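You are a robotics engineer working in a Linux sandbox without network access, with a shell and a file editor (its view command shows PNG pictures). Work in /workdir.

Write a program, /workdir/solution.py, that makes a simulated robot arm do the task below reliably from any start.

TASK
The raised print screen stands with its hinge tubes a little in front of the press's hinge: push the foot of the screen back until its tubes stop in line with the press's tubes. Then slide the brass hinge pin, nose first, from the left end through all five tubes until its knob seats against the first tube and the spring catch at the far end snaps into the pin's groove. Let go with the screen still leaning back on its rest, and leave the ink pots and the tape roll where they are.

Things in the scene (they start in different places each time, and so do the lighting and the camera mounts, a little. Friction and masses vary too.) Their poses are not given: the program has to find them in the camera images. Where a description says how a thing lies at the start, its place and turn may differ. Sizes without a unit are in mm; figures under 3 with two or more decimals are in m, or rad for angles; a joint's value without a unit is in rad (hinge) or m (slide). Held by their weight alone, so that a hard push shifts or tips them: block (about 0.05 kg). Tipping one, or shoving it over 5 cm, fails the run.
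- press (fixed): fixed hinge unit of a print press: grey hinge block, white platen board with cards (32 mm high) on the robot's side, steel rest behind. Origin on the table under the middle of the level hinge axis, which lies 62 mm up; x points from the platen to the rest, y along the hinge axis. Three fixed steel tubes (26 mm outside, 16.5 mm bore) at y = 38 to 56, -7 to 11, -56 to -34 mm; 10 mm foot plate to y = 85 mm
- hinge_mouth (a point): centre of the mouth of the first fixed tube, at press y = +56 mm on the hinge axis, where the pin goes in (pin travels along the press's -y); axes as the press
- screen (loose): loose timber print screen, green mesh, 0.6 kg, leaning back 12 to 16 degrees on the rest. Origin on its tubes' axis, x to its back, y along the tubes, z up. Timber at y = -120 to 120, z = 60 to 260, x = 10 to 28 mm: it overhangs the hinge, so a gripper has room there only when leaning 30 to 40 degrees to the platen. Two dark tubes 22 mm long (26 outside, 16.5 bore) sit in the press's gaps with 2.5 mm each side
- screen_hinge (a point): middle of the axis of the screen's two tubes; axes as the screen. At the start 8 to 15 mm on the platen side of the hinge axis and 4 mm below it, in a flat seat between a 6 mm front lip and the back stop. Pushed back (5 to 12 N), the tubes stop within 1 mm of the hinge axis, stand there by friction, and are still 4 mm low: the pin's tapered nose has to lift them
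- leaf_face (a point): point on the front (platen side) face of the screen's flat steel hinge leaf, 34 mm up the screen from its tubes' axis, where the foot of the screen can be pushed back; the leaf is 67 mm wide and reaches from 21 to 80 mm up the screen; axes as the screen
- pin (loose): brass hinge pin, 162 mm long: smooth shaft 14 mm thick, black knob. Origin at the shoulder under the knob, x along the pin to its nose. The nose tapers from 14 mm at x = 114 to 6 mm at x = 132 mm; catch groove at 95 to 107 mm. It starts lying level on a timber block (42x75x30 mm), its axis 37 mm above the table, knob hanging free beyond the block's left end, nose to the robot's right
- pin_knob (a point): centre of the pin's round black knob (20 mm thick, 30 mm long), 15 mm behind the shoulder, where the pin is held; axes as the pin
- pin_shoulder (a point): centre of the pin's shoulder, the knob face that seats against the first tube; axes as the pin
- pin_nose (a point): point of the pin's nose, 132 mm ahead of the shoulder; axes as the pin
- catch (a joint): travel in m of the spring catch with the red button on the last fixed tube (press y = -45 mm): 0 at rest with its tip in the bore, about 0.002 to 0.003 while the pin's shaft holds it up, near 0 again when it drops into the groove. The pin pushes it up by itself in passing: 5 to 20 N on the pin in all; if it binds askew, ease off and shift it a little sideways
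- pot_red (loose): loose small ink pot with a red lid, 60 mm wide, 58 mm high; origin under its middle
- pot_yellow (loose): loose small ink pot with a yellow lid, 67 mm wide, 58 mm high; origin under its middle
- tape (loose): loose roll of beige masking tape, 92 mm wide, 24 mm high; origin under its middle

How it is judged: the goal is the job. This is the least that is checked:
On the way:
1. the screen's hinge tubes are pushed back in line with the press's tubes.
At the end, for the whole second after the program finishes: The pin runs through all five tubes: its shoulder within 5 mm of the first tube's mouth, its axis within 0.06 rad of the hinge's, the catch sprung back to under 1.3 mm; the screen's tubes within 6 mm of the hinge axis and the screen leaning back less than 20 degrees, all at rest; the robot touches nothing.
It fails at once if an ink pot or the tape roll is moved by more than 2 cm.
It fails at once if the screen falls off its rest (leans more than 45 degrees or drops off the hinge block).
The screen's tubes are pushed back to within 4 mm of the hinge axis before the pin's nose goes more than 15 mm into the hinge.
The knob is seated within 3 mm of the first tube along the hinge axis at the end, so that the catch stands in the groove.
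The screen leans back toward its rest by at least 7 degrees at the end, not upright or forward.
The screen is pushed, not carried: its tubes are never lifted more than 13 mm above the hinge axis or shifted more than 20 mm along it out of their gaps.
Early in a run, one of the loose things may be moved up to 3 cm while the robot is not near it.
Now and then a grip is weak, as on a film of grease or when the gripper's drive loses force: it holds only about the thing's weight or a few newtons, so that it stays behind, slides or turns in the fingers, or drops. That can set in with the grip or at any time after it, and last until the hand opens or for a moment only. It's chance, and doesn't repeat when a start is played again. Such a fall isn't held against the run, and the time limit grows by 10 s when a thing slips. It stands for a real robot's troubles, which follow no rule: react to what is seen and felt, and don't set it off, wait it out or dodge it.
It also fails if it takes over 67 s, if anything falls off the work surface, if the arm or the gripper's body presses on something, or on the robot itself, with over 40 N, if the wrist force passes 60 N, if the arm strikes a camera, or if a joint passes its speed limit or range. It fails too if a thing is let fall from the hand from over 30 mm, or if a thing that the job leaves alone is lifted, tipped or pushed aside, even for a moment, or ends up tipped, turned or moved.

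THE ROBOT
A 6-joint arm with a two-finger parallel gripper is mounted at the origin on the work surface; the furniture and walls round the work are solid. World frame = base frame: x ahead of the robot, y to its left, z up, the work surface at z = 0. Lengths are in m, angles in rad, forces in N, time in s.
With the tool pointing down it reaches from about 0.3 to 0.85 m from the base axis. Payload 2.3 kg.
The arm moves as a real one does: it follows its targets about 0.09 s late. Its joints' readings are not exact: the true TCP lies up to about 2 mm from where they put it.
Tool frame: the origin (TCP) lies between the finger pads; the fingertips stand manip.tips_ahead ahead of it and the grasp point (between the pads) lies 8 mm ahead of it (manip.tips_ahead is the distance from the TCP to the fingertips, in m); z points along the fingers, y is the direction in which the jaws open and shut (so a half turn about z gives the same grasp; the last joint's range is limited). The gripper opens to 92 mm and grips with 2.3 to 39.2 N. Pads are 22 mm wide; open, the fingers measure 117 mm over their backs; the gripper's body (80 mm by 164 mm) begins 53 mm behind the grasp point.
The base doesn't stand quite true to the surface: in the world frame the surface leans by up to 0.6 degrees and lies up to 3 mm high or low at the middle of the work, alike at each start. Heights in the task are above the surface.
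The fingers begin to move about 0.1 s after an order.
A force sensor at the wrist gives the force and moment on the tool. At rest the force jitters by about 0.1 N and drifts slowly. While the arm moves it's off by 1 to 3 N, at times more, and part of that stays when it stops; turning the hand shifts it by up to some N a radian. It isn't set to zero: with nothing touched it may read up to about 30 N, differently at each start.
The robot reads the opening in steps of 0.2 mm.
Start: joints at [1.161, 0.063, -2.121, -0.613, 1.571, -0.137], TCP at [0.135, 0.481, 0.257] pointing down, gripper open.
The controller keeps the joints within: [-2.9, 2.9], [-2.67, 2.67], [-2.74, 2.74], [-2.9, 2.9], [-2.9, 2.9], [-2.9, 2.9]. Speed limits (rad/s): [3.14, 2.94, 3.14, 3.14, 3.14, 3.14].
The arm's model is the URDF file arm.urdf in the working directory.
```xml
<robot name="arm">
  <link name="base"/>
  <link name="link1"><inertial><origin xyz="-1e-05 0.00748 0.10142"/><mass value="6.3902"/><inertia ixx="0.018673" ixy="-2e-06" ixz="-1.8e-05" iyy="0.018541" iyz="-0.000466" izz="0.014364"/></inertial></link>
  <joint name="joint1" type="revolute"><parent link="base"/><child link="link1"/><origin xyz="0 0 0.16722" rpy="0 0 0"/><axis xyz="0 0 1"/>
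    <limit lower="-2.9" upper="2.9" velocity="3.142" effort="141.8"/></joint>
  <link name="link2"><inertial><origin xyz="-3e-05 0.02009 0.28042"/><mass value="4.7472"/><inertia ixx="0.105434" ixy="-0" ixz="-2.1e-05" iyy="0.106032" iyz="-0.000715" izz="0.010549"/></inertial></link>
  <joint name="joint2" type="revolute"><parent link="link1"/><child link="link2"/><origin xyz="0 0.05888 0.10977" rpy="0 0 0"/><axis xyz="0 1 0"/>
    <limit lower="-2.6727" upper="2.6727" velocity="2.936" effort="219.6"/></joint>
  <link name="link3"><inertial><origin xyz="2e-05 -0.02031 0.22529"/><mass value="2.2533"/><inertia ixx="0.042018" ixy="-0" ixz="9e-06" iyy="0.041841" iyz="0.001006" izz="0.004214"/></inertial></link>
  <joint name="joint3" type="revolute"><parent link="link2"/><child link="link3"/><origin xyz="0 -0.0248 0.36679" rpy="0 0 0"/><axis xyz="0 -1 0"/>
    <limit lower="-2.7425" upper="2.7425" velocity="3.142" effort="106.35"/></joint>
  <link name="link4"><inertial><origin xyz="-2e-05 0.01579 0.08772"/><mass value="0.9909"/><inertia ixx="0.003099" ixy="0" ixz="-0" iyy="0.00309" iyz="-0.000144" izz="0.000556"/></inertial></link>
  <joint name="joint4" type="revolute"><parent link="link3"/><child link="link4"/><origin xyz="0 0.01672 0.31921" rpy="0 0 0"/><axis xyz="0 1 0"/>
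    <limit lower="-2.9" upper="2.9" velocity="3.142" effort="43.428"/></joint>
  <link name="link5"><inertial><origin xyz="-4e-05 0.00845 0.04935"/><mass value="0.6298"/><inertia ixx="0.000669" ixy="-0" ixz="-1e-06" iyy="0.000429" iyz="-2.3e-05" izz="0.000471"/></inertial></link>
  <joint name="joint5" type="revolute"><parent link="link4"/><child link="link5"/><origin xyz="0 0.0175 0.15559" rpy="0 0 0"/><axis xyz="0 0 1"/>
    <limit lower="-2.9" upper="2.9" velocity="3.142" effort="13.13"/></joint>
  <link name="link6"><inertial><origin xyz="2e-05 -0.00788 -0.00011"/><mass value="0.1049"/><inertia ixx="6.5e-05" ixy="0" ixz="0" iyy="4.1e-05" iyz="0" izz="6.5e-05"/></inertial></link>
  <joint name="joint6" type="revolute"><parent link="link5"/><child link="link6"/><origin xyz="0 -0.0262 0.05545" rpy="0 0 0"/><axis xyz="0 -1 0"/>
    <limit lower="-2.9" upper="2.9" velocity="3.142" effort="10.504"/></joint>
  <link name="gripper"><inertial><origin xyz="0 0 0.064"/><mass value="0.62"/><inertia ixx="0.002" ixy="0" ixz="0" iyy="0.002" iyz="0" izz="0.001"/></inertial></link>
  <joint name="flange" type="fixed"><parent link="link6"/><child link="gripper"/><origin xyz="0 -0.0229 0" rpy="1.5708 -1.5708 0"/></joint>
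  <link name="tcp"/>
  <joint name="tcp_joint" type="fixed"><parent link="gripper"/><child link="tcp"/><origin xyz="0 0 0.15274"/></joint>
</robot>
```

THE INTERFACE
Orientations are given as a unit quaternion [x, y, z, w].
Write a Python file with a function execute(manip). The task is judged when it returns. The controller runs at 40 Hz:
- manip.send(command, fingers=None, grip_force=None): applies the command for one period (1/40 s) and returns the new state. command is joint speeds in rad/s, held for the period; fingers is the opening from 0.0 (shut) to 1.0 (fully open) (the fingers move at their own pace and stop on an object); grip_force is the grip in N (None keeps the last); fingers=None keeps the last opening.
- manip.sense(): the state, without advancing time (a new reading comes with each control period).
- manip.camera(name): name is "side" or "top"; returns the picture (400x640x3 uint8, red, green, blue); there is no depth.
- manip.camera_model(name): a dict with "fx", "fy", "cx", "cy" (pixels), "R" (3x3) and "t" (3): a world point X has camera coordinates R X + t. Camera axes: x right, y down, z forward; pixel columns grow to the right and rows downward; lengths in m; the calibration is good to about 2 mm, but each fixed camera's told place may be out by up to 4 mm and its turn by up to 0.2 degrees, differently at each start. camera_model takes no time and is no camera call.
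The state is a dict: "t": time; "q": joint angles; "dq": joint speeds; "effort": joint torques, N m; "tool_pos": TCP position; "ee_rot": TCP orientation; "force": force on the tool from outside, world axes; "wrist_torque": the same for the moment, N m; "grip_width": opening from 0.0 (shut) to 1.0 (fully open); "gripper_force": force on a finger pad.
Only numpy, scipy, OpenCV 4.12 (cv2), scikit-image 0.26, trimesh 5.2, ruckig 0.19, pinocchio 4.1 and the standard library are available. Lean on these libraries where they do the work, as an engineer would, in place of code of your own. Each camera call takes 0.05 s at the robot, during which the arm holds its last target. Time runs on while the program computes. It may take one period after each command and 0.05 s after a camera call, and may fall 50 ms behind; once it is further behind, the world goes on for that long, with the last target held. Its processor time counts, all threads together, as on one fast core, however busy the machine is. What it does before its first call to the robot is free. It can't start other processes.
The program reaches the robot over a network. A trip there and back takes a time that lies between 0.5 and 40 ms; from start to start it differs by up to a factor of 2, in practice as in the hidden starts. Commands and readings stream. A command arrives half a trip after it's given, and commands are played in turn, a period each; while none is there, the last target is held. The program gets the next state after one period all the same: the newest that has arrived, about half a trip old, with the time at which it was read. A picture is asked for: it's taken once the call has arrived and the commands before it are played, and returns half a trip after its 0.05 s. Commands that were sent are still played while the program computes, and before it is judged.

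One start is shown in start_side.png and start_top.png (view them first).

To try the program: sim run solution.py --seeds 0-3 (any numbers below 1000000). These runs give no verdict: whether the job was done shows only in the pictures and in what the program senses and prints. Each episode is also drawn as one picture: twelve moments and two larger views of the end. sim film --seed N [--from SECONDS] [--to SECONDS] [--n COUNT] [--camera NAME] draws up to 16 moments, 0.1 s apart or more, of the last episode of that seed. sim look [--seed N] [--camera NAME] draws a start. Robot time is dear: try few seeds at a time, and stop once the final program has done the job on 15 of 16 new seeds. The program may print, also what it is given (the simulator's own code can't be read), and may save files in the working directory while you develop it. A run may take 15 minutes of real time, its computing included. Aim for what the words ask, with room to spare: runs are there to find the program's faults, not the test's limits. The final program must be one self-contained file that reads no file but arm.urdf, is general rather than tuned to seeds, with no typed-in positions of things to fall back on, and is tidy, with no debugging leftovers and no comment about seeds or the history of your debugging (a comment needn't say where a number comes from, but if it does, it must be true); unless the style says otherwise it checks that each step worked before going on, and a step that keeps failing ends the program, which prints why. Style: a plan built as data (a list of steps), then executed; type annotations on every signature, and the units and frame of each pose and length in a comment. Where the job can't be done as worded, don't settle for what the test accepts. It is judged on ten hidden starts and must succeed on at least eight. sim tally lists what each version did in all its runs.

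View /workdir/start_side.png

View /workdir/start_top.png

```bash
cd /workdir; ls -la; cat arm.urdf | head -50; sim --help; nproc
```

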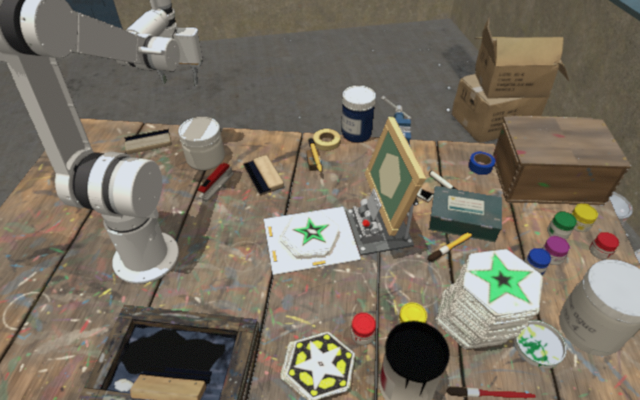

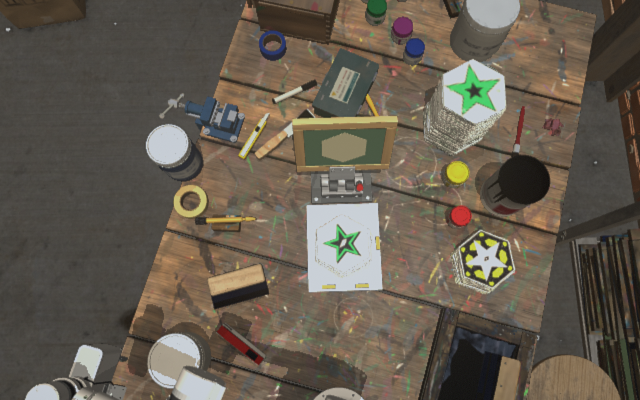

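```text
total 760
drwxr-xr-x  3 agent agent   4096 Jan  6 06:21 .
drwxr-xr-x 23 root  root    4096 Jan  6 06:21 ..
-rw-r--r--  1 agent agent   3055 Jan  1  1970 arm.urdf
drwxr-xr-x  2 agent agent   4096 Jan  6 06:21 pics
-rw-r--r--  1 agent agent 373467 Jan  1  1970 start_side.png
-rw-r--r--  1 agent agent 382203 Jan  1  1970 start_top.png
<robot name="arm">
  <link name="base"/>
  <link name="link1"><inertial><origin xyz="-1e-05 0.00748 0.10142"/><mass value="6.3902"/><inertia ixx="0.018673" ixy="-2e-06" ixz="-1.8e-05" iyy="0.018541" iyz="-0.000466" izz="0.014364"/></inertial></link>
  <joint name="joint1" type="revolute"><parent link="base"/><child link="link1"/><origin xyz="0 0 0.16722" rpy="0 0 0"/><axis xyz="0 0 1"/>
    <limit lower="-2.9" upper="2.9" velocity="3.142" effort="141.8"/></joint>
  <link name="link2"><inertial><origin xyz="-3e-05 0.02009 0.28042"/><mass value="4.7472"/><inertia ixx="0.105434" ixy="-0" ixz="-2.1e-05" iyy="0.106032" iyz="-0.000715" izz="0.010549"/></inertial></link>
  <joint name="joint2" type="revolute"><parent link="link1"/><child link="link2"/><origin xyz="0 0.05888 0.10977" rpy="0 0 0"/><axis xyz="0 1 0"/>
    <limit lower="-2.6727" upper="2.6727" velocity="2.936" effort="219.6"/></joint>
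  <link name="link3"><inertial><origin xyz="2e-05 -0.02031 0.22529"/><mass value="2.2533"/><inertia ixx="0.042018" ixy="-0" ixz="9e-06" iyy="0.041841" iyz="0.001006" izz="0.004214"/></inertial></link>
  <joint name="joint3" type="revolute"><parent link="link2"/><child link="link3"/><origin xyz="0 -0.0248 0.36679" rpy="0 0 0"/><axis xyz="0 -1 0"/>
    <limit lower="-2.7425" upper="2.7425" velocity="3.142" effort="106.35"/></joint>
  <link name="link4"><inertial><origin xyz="-2e-05 0.01579 0.08772"/><mass value="0.9909"/><inertia ixx="0.003099" ixy="0" ixz="-0" iyy="0.00309" iyz="-0.000144" izz="0.000556"/></inertial></link>
  <joint name="joint4" type="revolute"><parent link="link3"/><child link="link4"/><origin xyz="0 0.01672 0.31921" rpy="0 0 0"/><axis xyz="0 1 0"/>
    <limit lower="-2.9" upper="2.9" velocity="3.142" effort="43.428"/></joint>
  <link name="link5"><inertial><origin xyz="-4e-05 0.00845 0.04935"/><mass value="0.6298"/><inertia ixx="0.000669" ixy="-0" ixz="-1e-06" iyy="0.000429" iyz="-2.3e-05" izz="0.000471"/></inertial></link>
  <joint name="joint5" type="revolute"><parent link="link4"/><child link="link5"/><origin xyz="0 0.0175 0.15559" rpy="0 0 0"/><axis xyz="0 0 1"/>
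    <limit lower="-2.9" upper="2.9" velocity="3.142" effort="13.13"/></joint>
  <link name="link6"><inertial><origin xyz="2e-05 -0.00788 -0.00011"/><mass value="0.1049"/><inertia ixx="6.5e-05" ixy="0" ixz="0" iyy="4.1e-05" iyz="0" izz="6.5e-05"/></inertial></link>
  <joint name="joint6" type="revolute"><parent link="link5"/><child link="link6"/><origin xyz="0 -0.0262 0.05545" rpy="0 0 0"/><axis xyz="0 -1 0"/>
    <limit lower="-2.9" upper="2.9" velocity="3.142" effort="10.504"/></joint>
  <link name="gripper"><inertial><origin xyz="0 0 0.064"/><mass value="0.62"/><inertia ixx="0.002" ixy="0" ixz="0" iyy="0.002" iyz="0" izz="0.001"/></inertial></link>
  <joint name="flange" type="fixed"><parent link="link6"/><child link="gripper"/><origin xyz="0 -0.0229 0" rpy="1.5708 -1.5708 0"/></joint>
  <link name="tcp"/>
  <joint name="tcp_joint" type="fixed"><parent link="gripper"/><child link="tcp"/><origin xyz="0 0 0.15274"/></joint>
</robot>usage: sim [-h] {run,look,film,tally} ...

positional arguments:
  {run,look,film,tally}

options:
  -h, --help            show this help message and exit
4
```

```bash
cd /workdir; sim run --help; sim look --help; sim film --help; ls pics; python3 -c "
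import cv2
t=cv2.imread('start_top.png');s=cv2.imread('start_side.png')
print(t.shape)
cv2.imwrite('/tmp/a.png',cv2.resize(t[100:260,170:410],None,fx=6,fy=6,interpolation=cv2.INTER_CUBIC))
cv2.imwrite('/tmp/b.png',cv2.resize(s[110:280,250:450],None,fx=6,fy=6,interpolation=cv2.INTER_CUBIC))
"
```

View /tmp/a.png

View /tmp/b.png

```text
usage: sim run [-h] [--seeds SEEDS] [--film] program

positional arguments:
  program

options:
  -h, --help     show this help message and exit
  --seeds SEEDS
  --film
usage: sim look [-h] [--seed SEED] [--camera CAMERA]

options:
  -h, --help       show this help message and exit
  --seed SEED
  --camera CAMERA
usage: sim film [-h] [--seed SEED] [--from START] [--to STOP] [--n N]
                [--camera CAMERA]

options:
  -h, --help       show this help message and exit
  --seed SEED
  --from START
  --to STOP
  --n N
  --camera CAMERA
(400, 640, 3)
```

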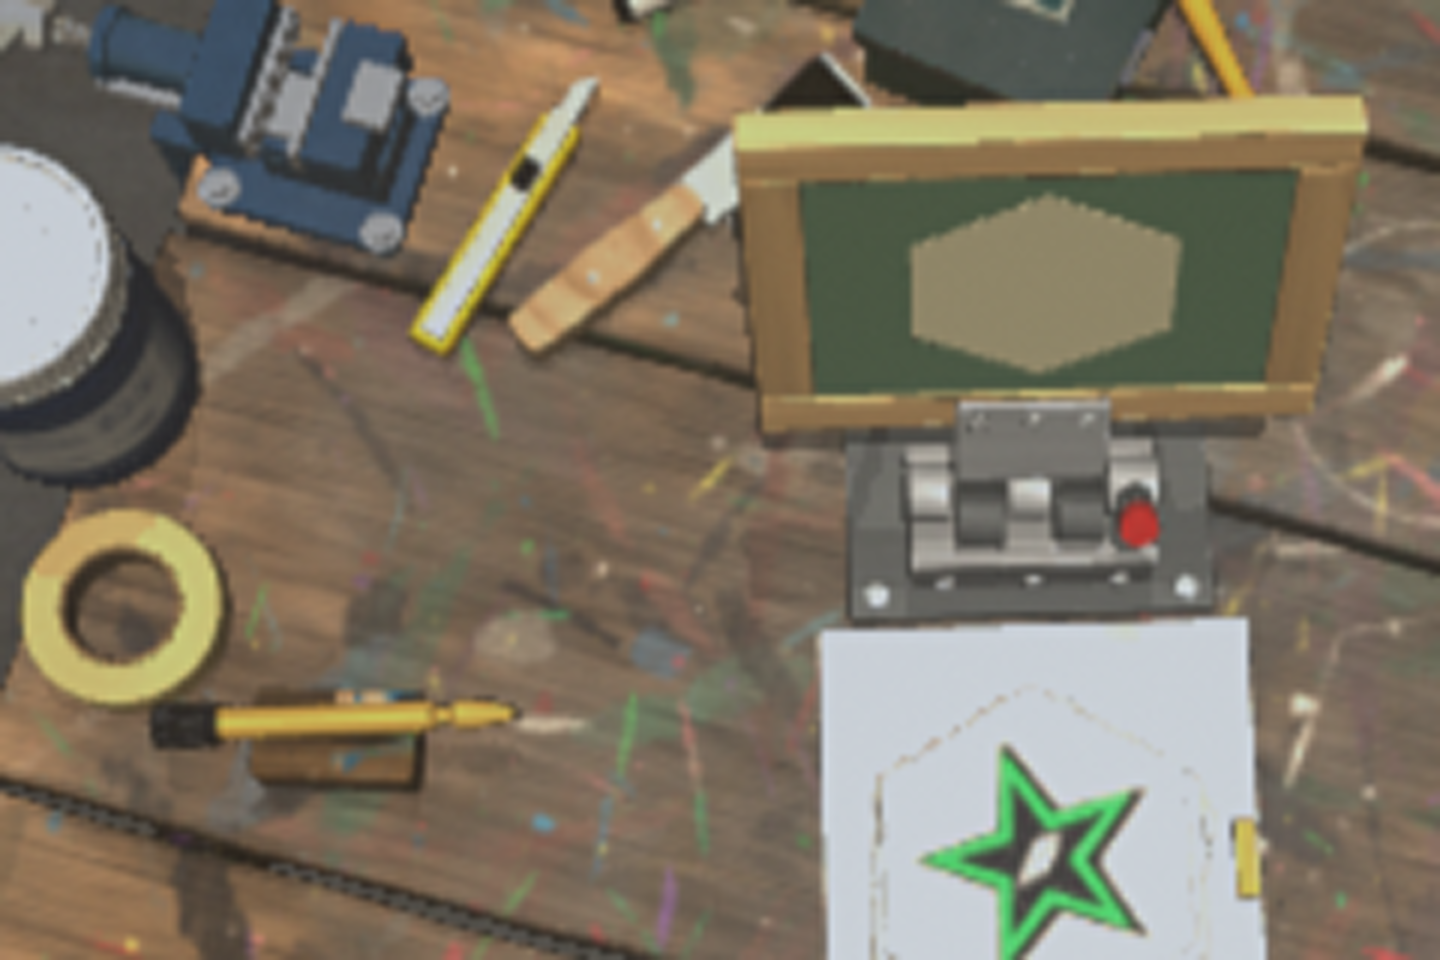

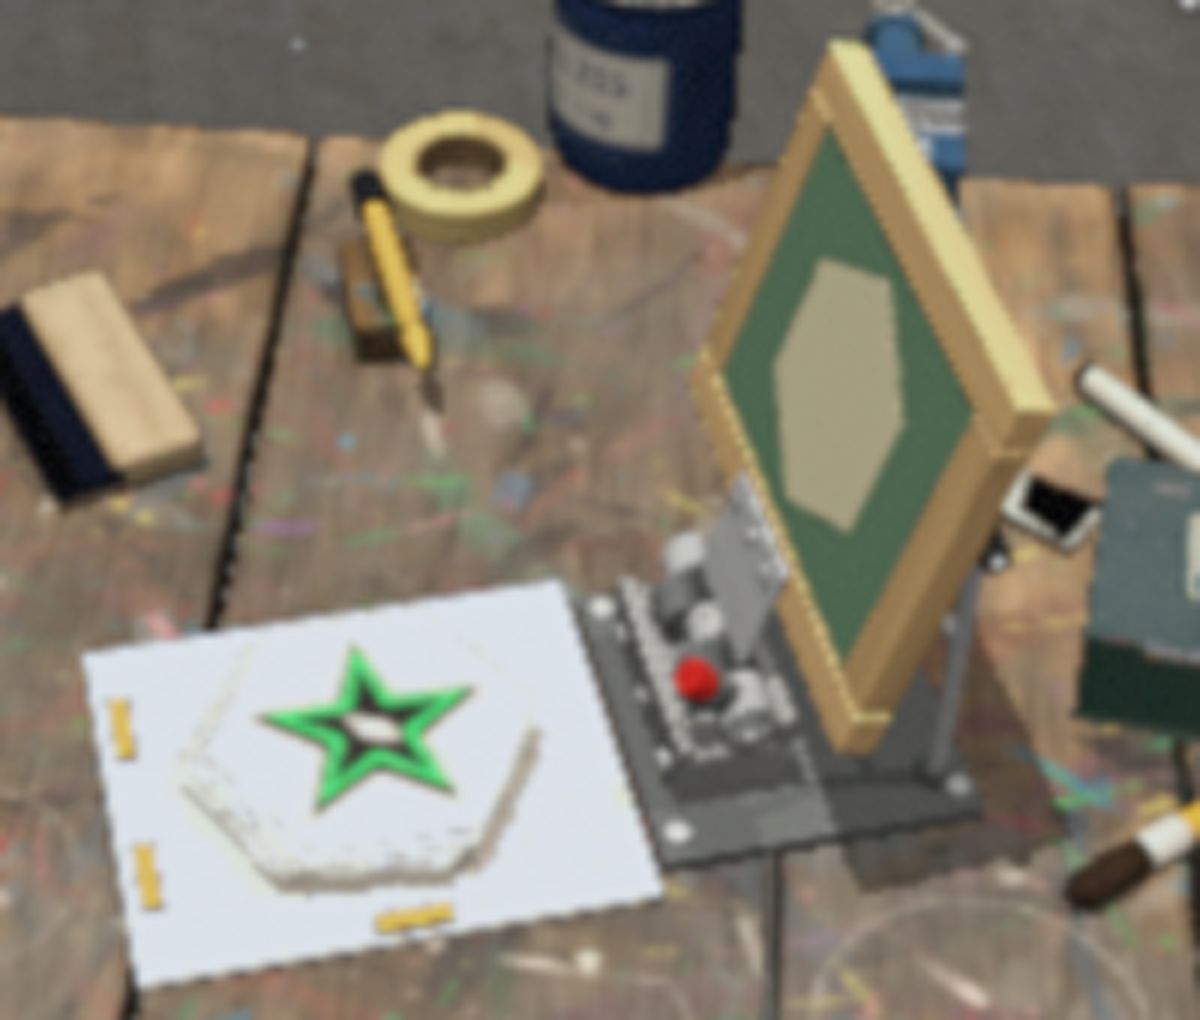

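```bash
cd /workdir; mkdir -p data; cat > cap.py <<'E'
import numpy as np, pickle, os, time
def execute(manip):
    d={'s':manip.sense(),'tips':manip.tips_ahead}
    for c in('top','side'):
        d[c]=[manip.camera(c) for _ in range(3)]
        d[c+'_m']=manip.camera_model(c)
    n=len(os.listdir('data'))
    pickle.dump(d,open(f'data/cap_{time.time():.3f}.pkl','wb'))
    print(d['s'],d['tips'],d['top_m'],d['side_m'],[a for a in dir(manip) if a[0]!='_'])
E
time sim run cap.py --seeds 0-7; ls data pics
```

```text
seed 0: ran (1.62 s)
  peaks (forces smoothed over 0.04 s; joint_speed as a share of its limit): {'wrist_N': 0.02, 'joint_speed': 0.0}
  printed:
    {'t': 0.0, 'q': array([ 1.16099808,  0.0639134 , -2.12074927, -0.61256185,  1.57080061,
           -0.13700694]), 'dq': array([ 0.00042864, -0.00026329, -0.00085285, -0.00139162, -0.00076971,
            0.00021145]), 'effort': array([-2.24742300e-02, -1.54693891e+01,  1.57243030e+01, -3.70504228e+00,
           -2.04869065e-03,  1.49465819e-03]), 'tool_pos': array([0.13462787, 0.48135045, 0.25704073]), 'ee_rot': array([ 7.96686902e-01,  6.04391889e-01, -5.69655737e-04,  3.17678703e-04]), 'force': array([  4.75921095,   9.28361793, -15.5587615 ]), 'wrist_torque': array([ 0.23680679, -0.29082782, -0.09975157]), 'gripper_force': 0.0, 'grip_width': 0.999760400784143} 0.019 {'fx': 501.09855641392375, 'fy': 501.09855641392375, 'cx': 325.49807974203037, 'cy': 208.6324407425496, 'R': array([[-0.00309098, -0.9999598 ,  0.00841647],
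           [-0.97919841,  0.00131903, -0.20290082],
           [ 0.20288156, -0.00886855, -0.97916312]]), 't': array([0.04850019, 0.53969283, 1.28489545])} {'fx': 468.82581537371476, 'fy': 468.82581537371476, 'cx': 327.6396688865712, 'cy': 200.58463290444442, 'R': array([[ 0.96801536, -0.25037394, -0.01609818],
           [-0.1898517 , -0.68905026, -0.69940408],
           [ 0.1640201 ,  0.68009016, -0.71454516]]), 't': array([-0.4935507 ,  0.16995637,  1.26725614])} ['PlanningError', 'camera', 'camera_model', 'send', 'sense', 'tips_ahead']
seed 1: ran (1.62 s)
  peaks (forces smoothed over 0.04 s; joint_speed as a share of its limit): {'wrist_N': 0.02, 'joint_speed': 0.0}
  printed:
    {'t': 0.0, 'q': array([ 1.16100124,  0.0639163 , -2.12075368, -0.61256501,  1.57080151,
           -0.13699857]), 'dq': array([-7.25093298e-05,  8.99818430e-05, -7.45964456e-04, -1.12017091e-03,
            6.24822314e-04,  8.43779308e-04]), 'effort': array([-2.16853156e-02, -1.54741597e+01,  1.57261036e+01, -3.70450201e+00,
            1.97144196e-03,  3.42728291e-03]), 'tool_pos': array([0.13462573, 0.48134991, 0.25703788]), 'ee_rot': array([ 7.96688475e-01,  6.04389813e-01, -5.71688719e-04,  3.18312546e-04]), 'force': array([ 1.42017234, -8.75308221, -4.00941284]), 'wrist_torque': array([-0.08831228,  0.03736912, -0.09404377]), 'gripper_force': 0.0, 'grip_width': 0.999760400784143} 0.019 {'fx': 501.09855641392375, 'fy': 501.09855641392375, 'cx': 325.49807974203037, 'cy': 208.6324407425496, 'R': array([[-0.01906756, -0.9997476 ,  0.01188094],
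           [-0.98372581,  0.0166359 , -0.17890438],
           [ 0.17866158, -0.01509885, -0.98379473]]), 't': array([0.03664453, 0.50908571, 1.29474049])} {'fx': 468.82581537371476, 'fy': 468.82581537371476, 'cx': 327.6396688865712, 'cy': 200.58463290444442, 'R': array([[ 0.97367965, -0.22780088, -0.00739587],
           [-0.17236634, -0.7147316 , -0.67782637],
           [ 0.14912338,  0.66126054, -0.73518482]]), 't': array([-0.50022271,  0.14282044,  1.28704748])} ['PlanningError', 'camera', 'camera_model', 'send', 'sense', 'tips_ahead']
seed 2: ran (1.62 s)
  peaks (forces smoothed over 0.04 s; joint_speed as a share of its limit): {'wrist_N': 0.02, 'joint_speed': 0.0}
  printed:
    {'t': 0.0, 'q': array([ 1.1610055 ,  0.06391641, -2.12075165, -0.61256215,  1.57079806,
           -0.13699603]), 'dq': array([-0.00016288, -0.00036248,  0.00033373, -0.00082854,  0.00027367,
           -0.00032143]), 'effort': array([-2.24611609e-02, -1.54773665e+01,  1.57241608e+01, -3.70511480e+00,
           -1.71858383e-03, -2.58112441e-03]), 'tool_pos': array([0.1346244 , 0.4813504 , 0.25703818]), 'ee_rot': array([ 7.96687954e-01,  6.04390499e-01, -5.71248452e-04,  3.20043407e-04]), 'force': array([ -0.35461431,  -3.41543549, -13.32622465]), 'wrist_torque': array([ 0.1032267 ,  0.1885607 , -0.04921004]), 'gripper_force': 0.0, 'grip_width': 0.999760400784143} 0.019 {'fx': 501.09855641392375, 'fy': 501.09855641392375, 'cx': 325.49807974203037, 'cy': 208.6324407425496, 'R': array([[-2.85972780e-02, -9.99590691e-01, -8.03488266e-04],
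           [-9.79998835e-01,  2.81951234e-02, -1.96995730e-01],
           [ 1.96937753e-01, -4.84612410e-03, -9.80404017e-01]]), 't': array([0.0497263 , 0.52253   , 1.31388221])} {'fx': 468.82581537371476, 'fy': 468.82581537371476, 'cx': 327.6396688865712, 'cy': 200.58463290444442, 'R': array([[ 0.97152786, -0.23658516, -0.01269136],
           [-0.17609691, -0.68522375, -0.70672363],
           [ 0.15850391,  0.68883661, -0.70737588]]), 't': array([-0.5075609 ,  0.19227756,  1.27888258])} ['PlanningError', 'camera', 'camera_model', 'send', 'sense', 'tips_ahead']
seed 3: ran (1.62 s)
  peaks (forces smoothed over 0.04 s; joint_speed as a share of its limit): {'wrist_N': 0.02, 'joint_speed': 0.0}
  printed:
    {'t': 0.0, 'q': array([ 1.16100243,  0.06391584, -2.12075481, -0.61256251,  1.57080577,
           -0.13700023]), 'dq': array([-2.82228566e-04,  3.24320862e-04, -4.78094395e-05, -6.84278123e-04,
           -3.08608468e-04, -1.51241654e-04]), 'effort': array([-2.55060497e-02, -1.54827543e+01,  1.57233413e+01, -3.70103332e+00,
           -1.84839452e-06, -4.82257035e-04]), 'tool_pos': array([0.134624  , 0.48134956, 0.25703705]), 'ee_rot': array([ 7.96687611e-01,  6.04390950e-01, -5.74110588e-04,  3.17229327e-04]), 'force': array([ 4.35234883, -0.07315905,  0.29774064]), 'wrist_torque': array([-0.00879003, -0.05520988, -0.02435133]), 'gripper_force': 0.0, 'grip_width': 0.999760400784143} 0.019 {'fx': 501.09855641392375, 'fy': 501.09855641392375, 'cx': 325.49807974203037, 'cy': 208.6324407425496, 'R': array([[-1.23691796e-02, -9.99923020e-01,  9.78261578e-04],
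           [-9.82546588e-01,  1.19726212e-02, -1.85630977e-01],
           [ 1.85604974e-01, -3.25729046e-03, -9.82619043e-01]]), 't': array([0.0427389 , 0.52238132, 1.31230619])} {'fx': 468.82581537371476, 'fy': 468.82581537371476, 'cx': 327.6396688865712, 'cy': 200.58463290444442, 'R': array([[ 0.97471837, -0.22249762,  0.02046724],
           [-0.14529311, -0.7007504 , -0.69845457],
           [ 0.16974691,  0.67782276, -0.71536166]]), 't': array([-0.5094824 ,  0.15211598,  1.27744614])} ['PlanningError', 'camera', 'camera_model', 'send', 'sense', 'tips_ahead']
seed 4: ran (1.61 s)
  peaks (forces smoothed over 0.04 s; joint_speed as a share of its limit): {'wrist_N': 0.02, 'joint_speed': 0.0}
  printed:
    {'t': 0.0, 'q': array([ 1.16100199,  0.06391644, -2.12075254, -0.61255997,  1.57080217,
           -0.13700045]), 'dq': array([-1.29591621e-05,  1.33840088e-04, -3.33249092e-04, -1.41349197e-03,
           -4.99928299e-04,  3.83833966e-04]), 'effort': array([-2.30956156e-02, -1.54801892e+01,  1.57233250e+01, -3.70367211e+00,
           -4.97209711e-03, -1.95134426e-03]), 'tool_pos': array([0.13462502, 0.48134954, 0.25703729]), 'ee_rot': array([ 7.96687679e-01,  6.04390860e-01, -5.73605694e-04,  3.19010626e-04]), 'force': array([-10.76889476,  -0.85005679,  -3.28653255]), 'wrist_torque': array([ 0.01160761,  0.3371574 , -0.10470977]), 'gripper_force': 0.0, 'grip_width': 0.999760400784143} 0.019 {'fx': 501.09855641392375, 'fy': 501.09855641392375, 'cx': 325.49807974203037, 'cy': 208.6324407425496, 'R': array([[-0.07190802, -0.99740991,  0.00164399],
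           [-0.97622759,  0.0700428 , -0.20511874],
           [ 0.20447231, -0.01635459, -0.97873572]]), 't': array([0.06339123, 0.54160096, 1.27806959])} {'fx': 468.82581537371476, 'fy': 468.82581537371476, 'cx': 327.6396688865712, 'cy': 200.58463290444442, 'R': array([[ 0.97277441, -0.23123328,  0.01552822],
           [-0.15670161, -0.70563301, -0.69103303],
           [ 0.17074706,  0.66978595, -0.72265636]]), 't': array([-0.51568193,  0.15942204,  1.27538438])} ['PlanningError', 'camera', 'camera_model', 'send', 'sense', 'tips_ahead']
seed 5: ran (1.62 s)
  peaks (forces smoothed over 0.04 s; joint_speed as a share of its limit): {'wrist_N': 0.02, 'joint_speed': 0.0}
  printed:
    {'t': 0.0, 'q': array([ 1.16100267,  0.06391308, -2.12075336, -0.61256734,  1.57080277,
           -0.13700443]), 'dq': array([ 2.63167050e-04,  7.27062319e-04, -4.80428563e-04, -1.73682793e-03,
            5.79081546e-05,  2.00053717e-04]), 'effort': array([-2.27357645e-02, -1.54868569e+01,  1.57196811e+01, -3.70199532e+00,
           -5.94851891e-03,  1.73317173e-03]), 'tool_pos': array([0.13462507, 0.48135081, 0.25704011]), 'ee_rot': array([ 7.96686273e-01,  6.04392718e-01, -5.69437805e-04,  3.16322117e-04]), 'force': array([  2.1811417 , -10.94003811,  -2.11859383]), 'wrist_torque': array([-0.658881 , -0.2207005,  0.4482641]), 'gripper_force': 0.0, 'grip_width': 0.999760400784143} 0.019 {'fx': 501.09855641392375, 'fy': 501.09855641392375, 'cx': 325.49807974203037, 'cy': 208.6324407425496, 'R': array([[-0.03558442, -0.99935955,  0.00377289],
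           [-0.97719954,  0.03400412, -0.20958239],
           [ 0.20931987, -0.01114473, -0.97778371]]), 't': array([0.05042147, 0.53020092, 1.3095075 ])} {'fx': 468.82581537371476, 'fy': 468.82581537371476, 'cx': 327.6396688865712, 'cy': 200.58463290444442, 'R': array([[ 0.97735659, -0.2110765 , -0.01485943],
           [-0.16000267, -0.69125971, -0.70466954],
           [ 0.13846745,  0.69109097, -0.70938004]]), 't': array([-0.49332346,  0.17126172,  1.28392941])} ['PlanningError', 'camera', 'camera_model', 'send', 'sense', 'tips_ahead']
seed 6: ran (1.62 s)
  peaks (forces smoothed over 0.04 s; joint_speed as a share of its limit): {'wrist_N': 0.02, 'joint_speed': 0.0}
  printed:
    {'t': 0.0, 'q': array([ 1.16099779,  0.06391256, -2.12075348, -0.61256387,  1.57079701,
           -0.13699657]), 'dq': array([-3.25524153e-04,  5.87045239e-04, -7.37296487e-05, -1.47071266e-03,
           -3.97613584e-04,  4.37899374e-04]), 'effort': array([-2.42268769e-02, -1.54805732e+01,  1.57239201e+01, -3.70026284e+00,
            1.76312087e-03,  1.66622401e-03]), 'tool_pos': array([0.13462819, 0.48134902, 0.25703959]), 'ee_rot': array([ 7.96690120e-01,  6.04387646e-01, -5.69362340e-04,  3.19583835e-04]), 'force': array([-4.90236116, 12.31088139,  1.3817029 ]), 'wrist_torque': array([0.32501197, 0.10581085, 0.1214226 ]), 'gripper_force': 0.0, 'grip_width': 0.999760400784143} 0.019 {'fx': 501.09855641392375, 'fy': 501.09855641392375, 'cx': 325.49807974203037, 'cy': 208.6324407425496, 'R': array([[ 0.02273648, -0.99972492,  0.00575705],
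           [-0.98089825, -0.02342034, -0.19310649],
           [ 0.19318821, -0.00125652, -0.98116091]]), 't': array([0.01392702, 0.51885141, 1.31560759])} {'fx': 468.82581537371476, 'fy': 468.82581537371476, 'cx': 327.6396688865712, 'cy': 200.58463290444442, 'R': array([[ 0.97399918, -0.22651396,  0.00412694],
           [-0.15877159, -0.69547812, -0.70078654],
           [ 0.16160813,  0.68191027, -0.71335909]]), 't': array([-0.50044096,  0.1681659 ,  1.28856287])} ['PlanningError', 'camera', 'camera_model', 'send', 'sense', 'tips_ahead']
seed 7: ran (1.62 s)
  peaks (forces smoothed over 0.04 s; joint_speed as a share of its limit): {'wrist_N': 0.02, 'joint_speed': 0.0}
  printed:
    {'t': 0.0, 'q': array([ 1.16099895,  0.06391655, -2.12075415, -0.61256855,  1.57080219,
           -0.1370034 ]), 'dq': array([-2.22739526e-04, -1.03927247e-05, -8.88276431e-05, -1.02474462e-03,
            4.35468731e-04, -2.07455529e-04]), 'effort': array([-2.31900804e-02, -1.54764715e+01,  1.57209714e+01, -3.69679336e+00,
           -4.50616801e-03, -5.01987834e-03]), 'tool_pos': array([0.13462692, 0.48135015, 0.25703828]), 'ee_rot': array([ 7.96687706e-01,  6.04390828e-01, -5.70621506e-04,  3.17316665e-04]), 'force': array([ 2.57877336, -8.65423057,  0.97452125]), 'wrist_torque': array([-0.175032  , -0.05791723,  0.00574849]), 'gripper_force': 0.0, 'grip_width': 0.999760400784143} 0.019 {'fx': 501.09855641392375, 'fy': 501.09855641392375, 'cx': 325.49807974203037, 'cy': 208.6324407425496, 'R': array([[-0.01631915, -0.99935988,  0.0318357 ],
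           [-0.9826167 ,  0.01014061, -0.18536878],
           [ 0.18492729, -0.03430735, -0.9821532 ]]), 't': array([0.01875853, 0.51888128, 1.28792706])} {'fx': 468.82581537371476, 'fy': 468.82581537371476, 'cx': 327.6396688865712, 'cy': 200.58463290444442, 'R': array([[ 0.97701854, -0.21259446,  0.01543906],
           [-0.13845908, -0.68804651, -0.71233496],
           [ 0.16206126,  0.69382678, -0.70166983]]), 't': array([-0.50193121,  0.15001327,  1.27553492])} ['PlanningError', 'camera', 'camera_model', 'send', 'sense', 'tips_ahead']
8 run
data:
cap_1799216572.301.pkl
cap_1799216572.412.pkl
cap_1799216572.435.pkl
cap_1799216572.488.pkl
cap_1799216598.864.pkl
cap_1799216598.878.pkl
cap_1799216599.011.pkl
cap_1799216601.529.pkl

pics:

real	1m1.488s
user	0m0.059s
sys	0m0.023s
```

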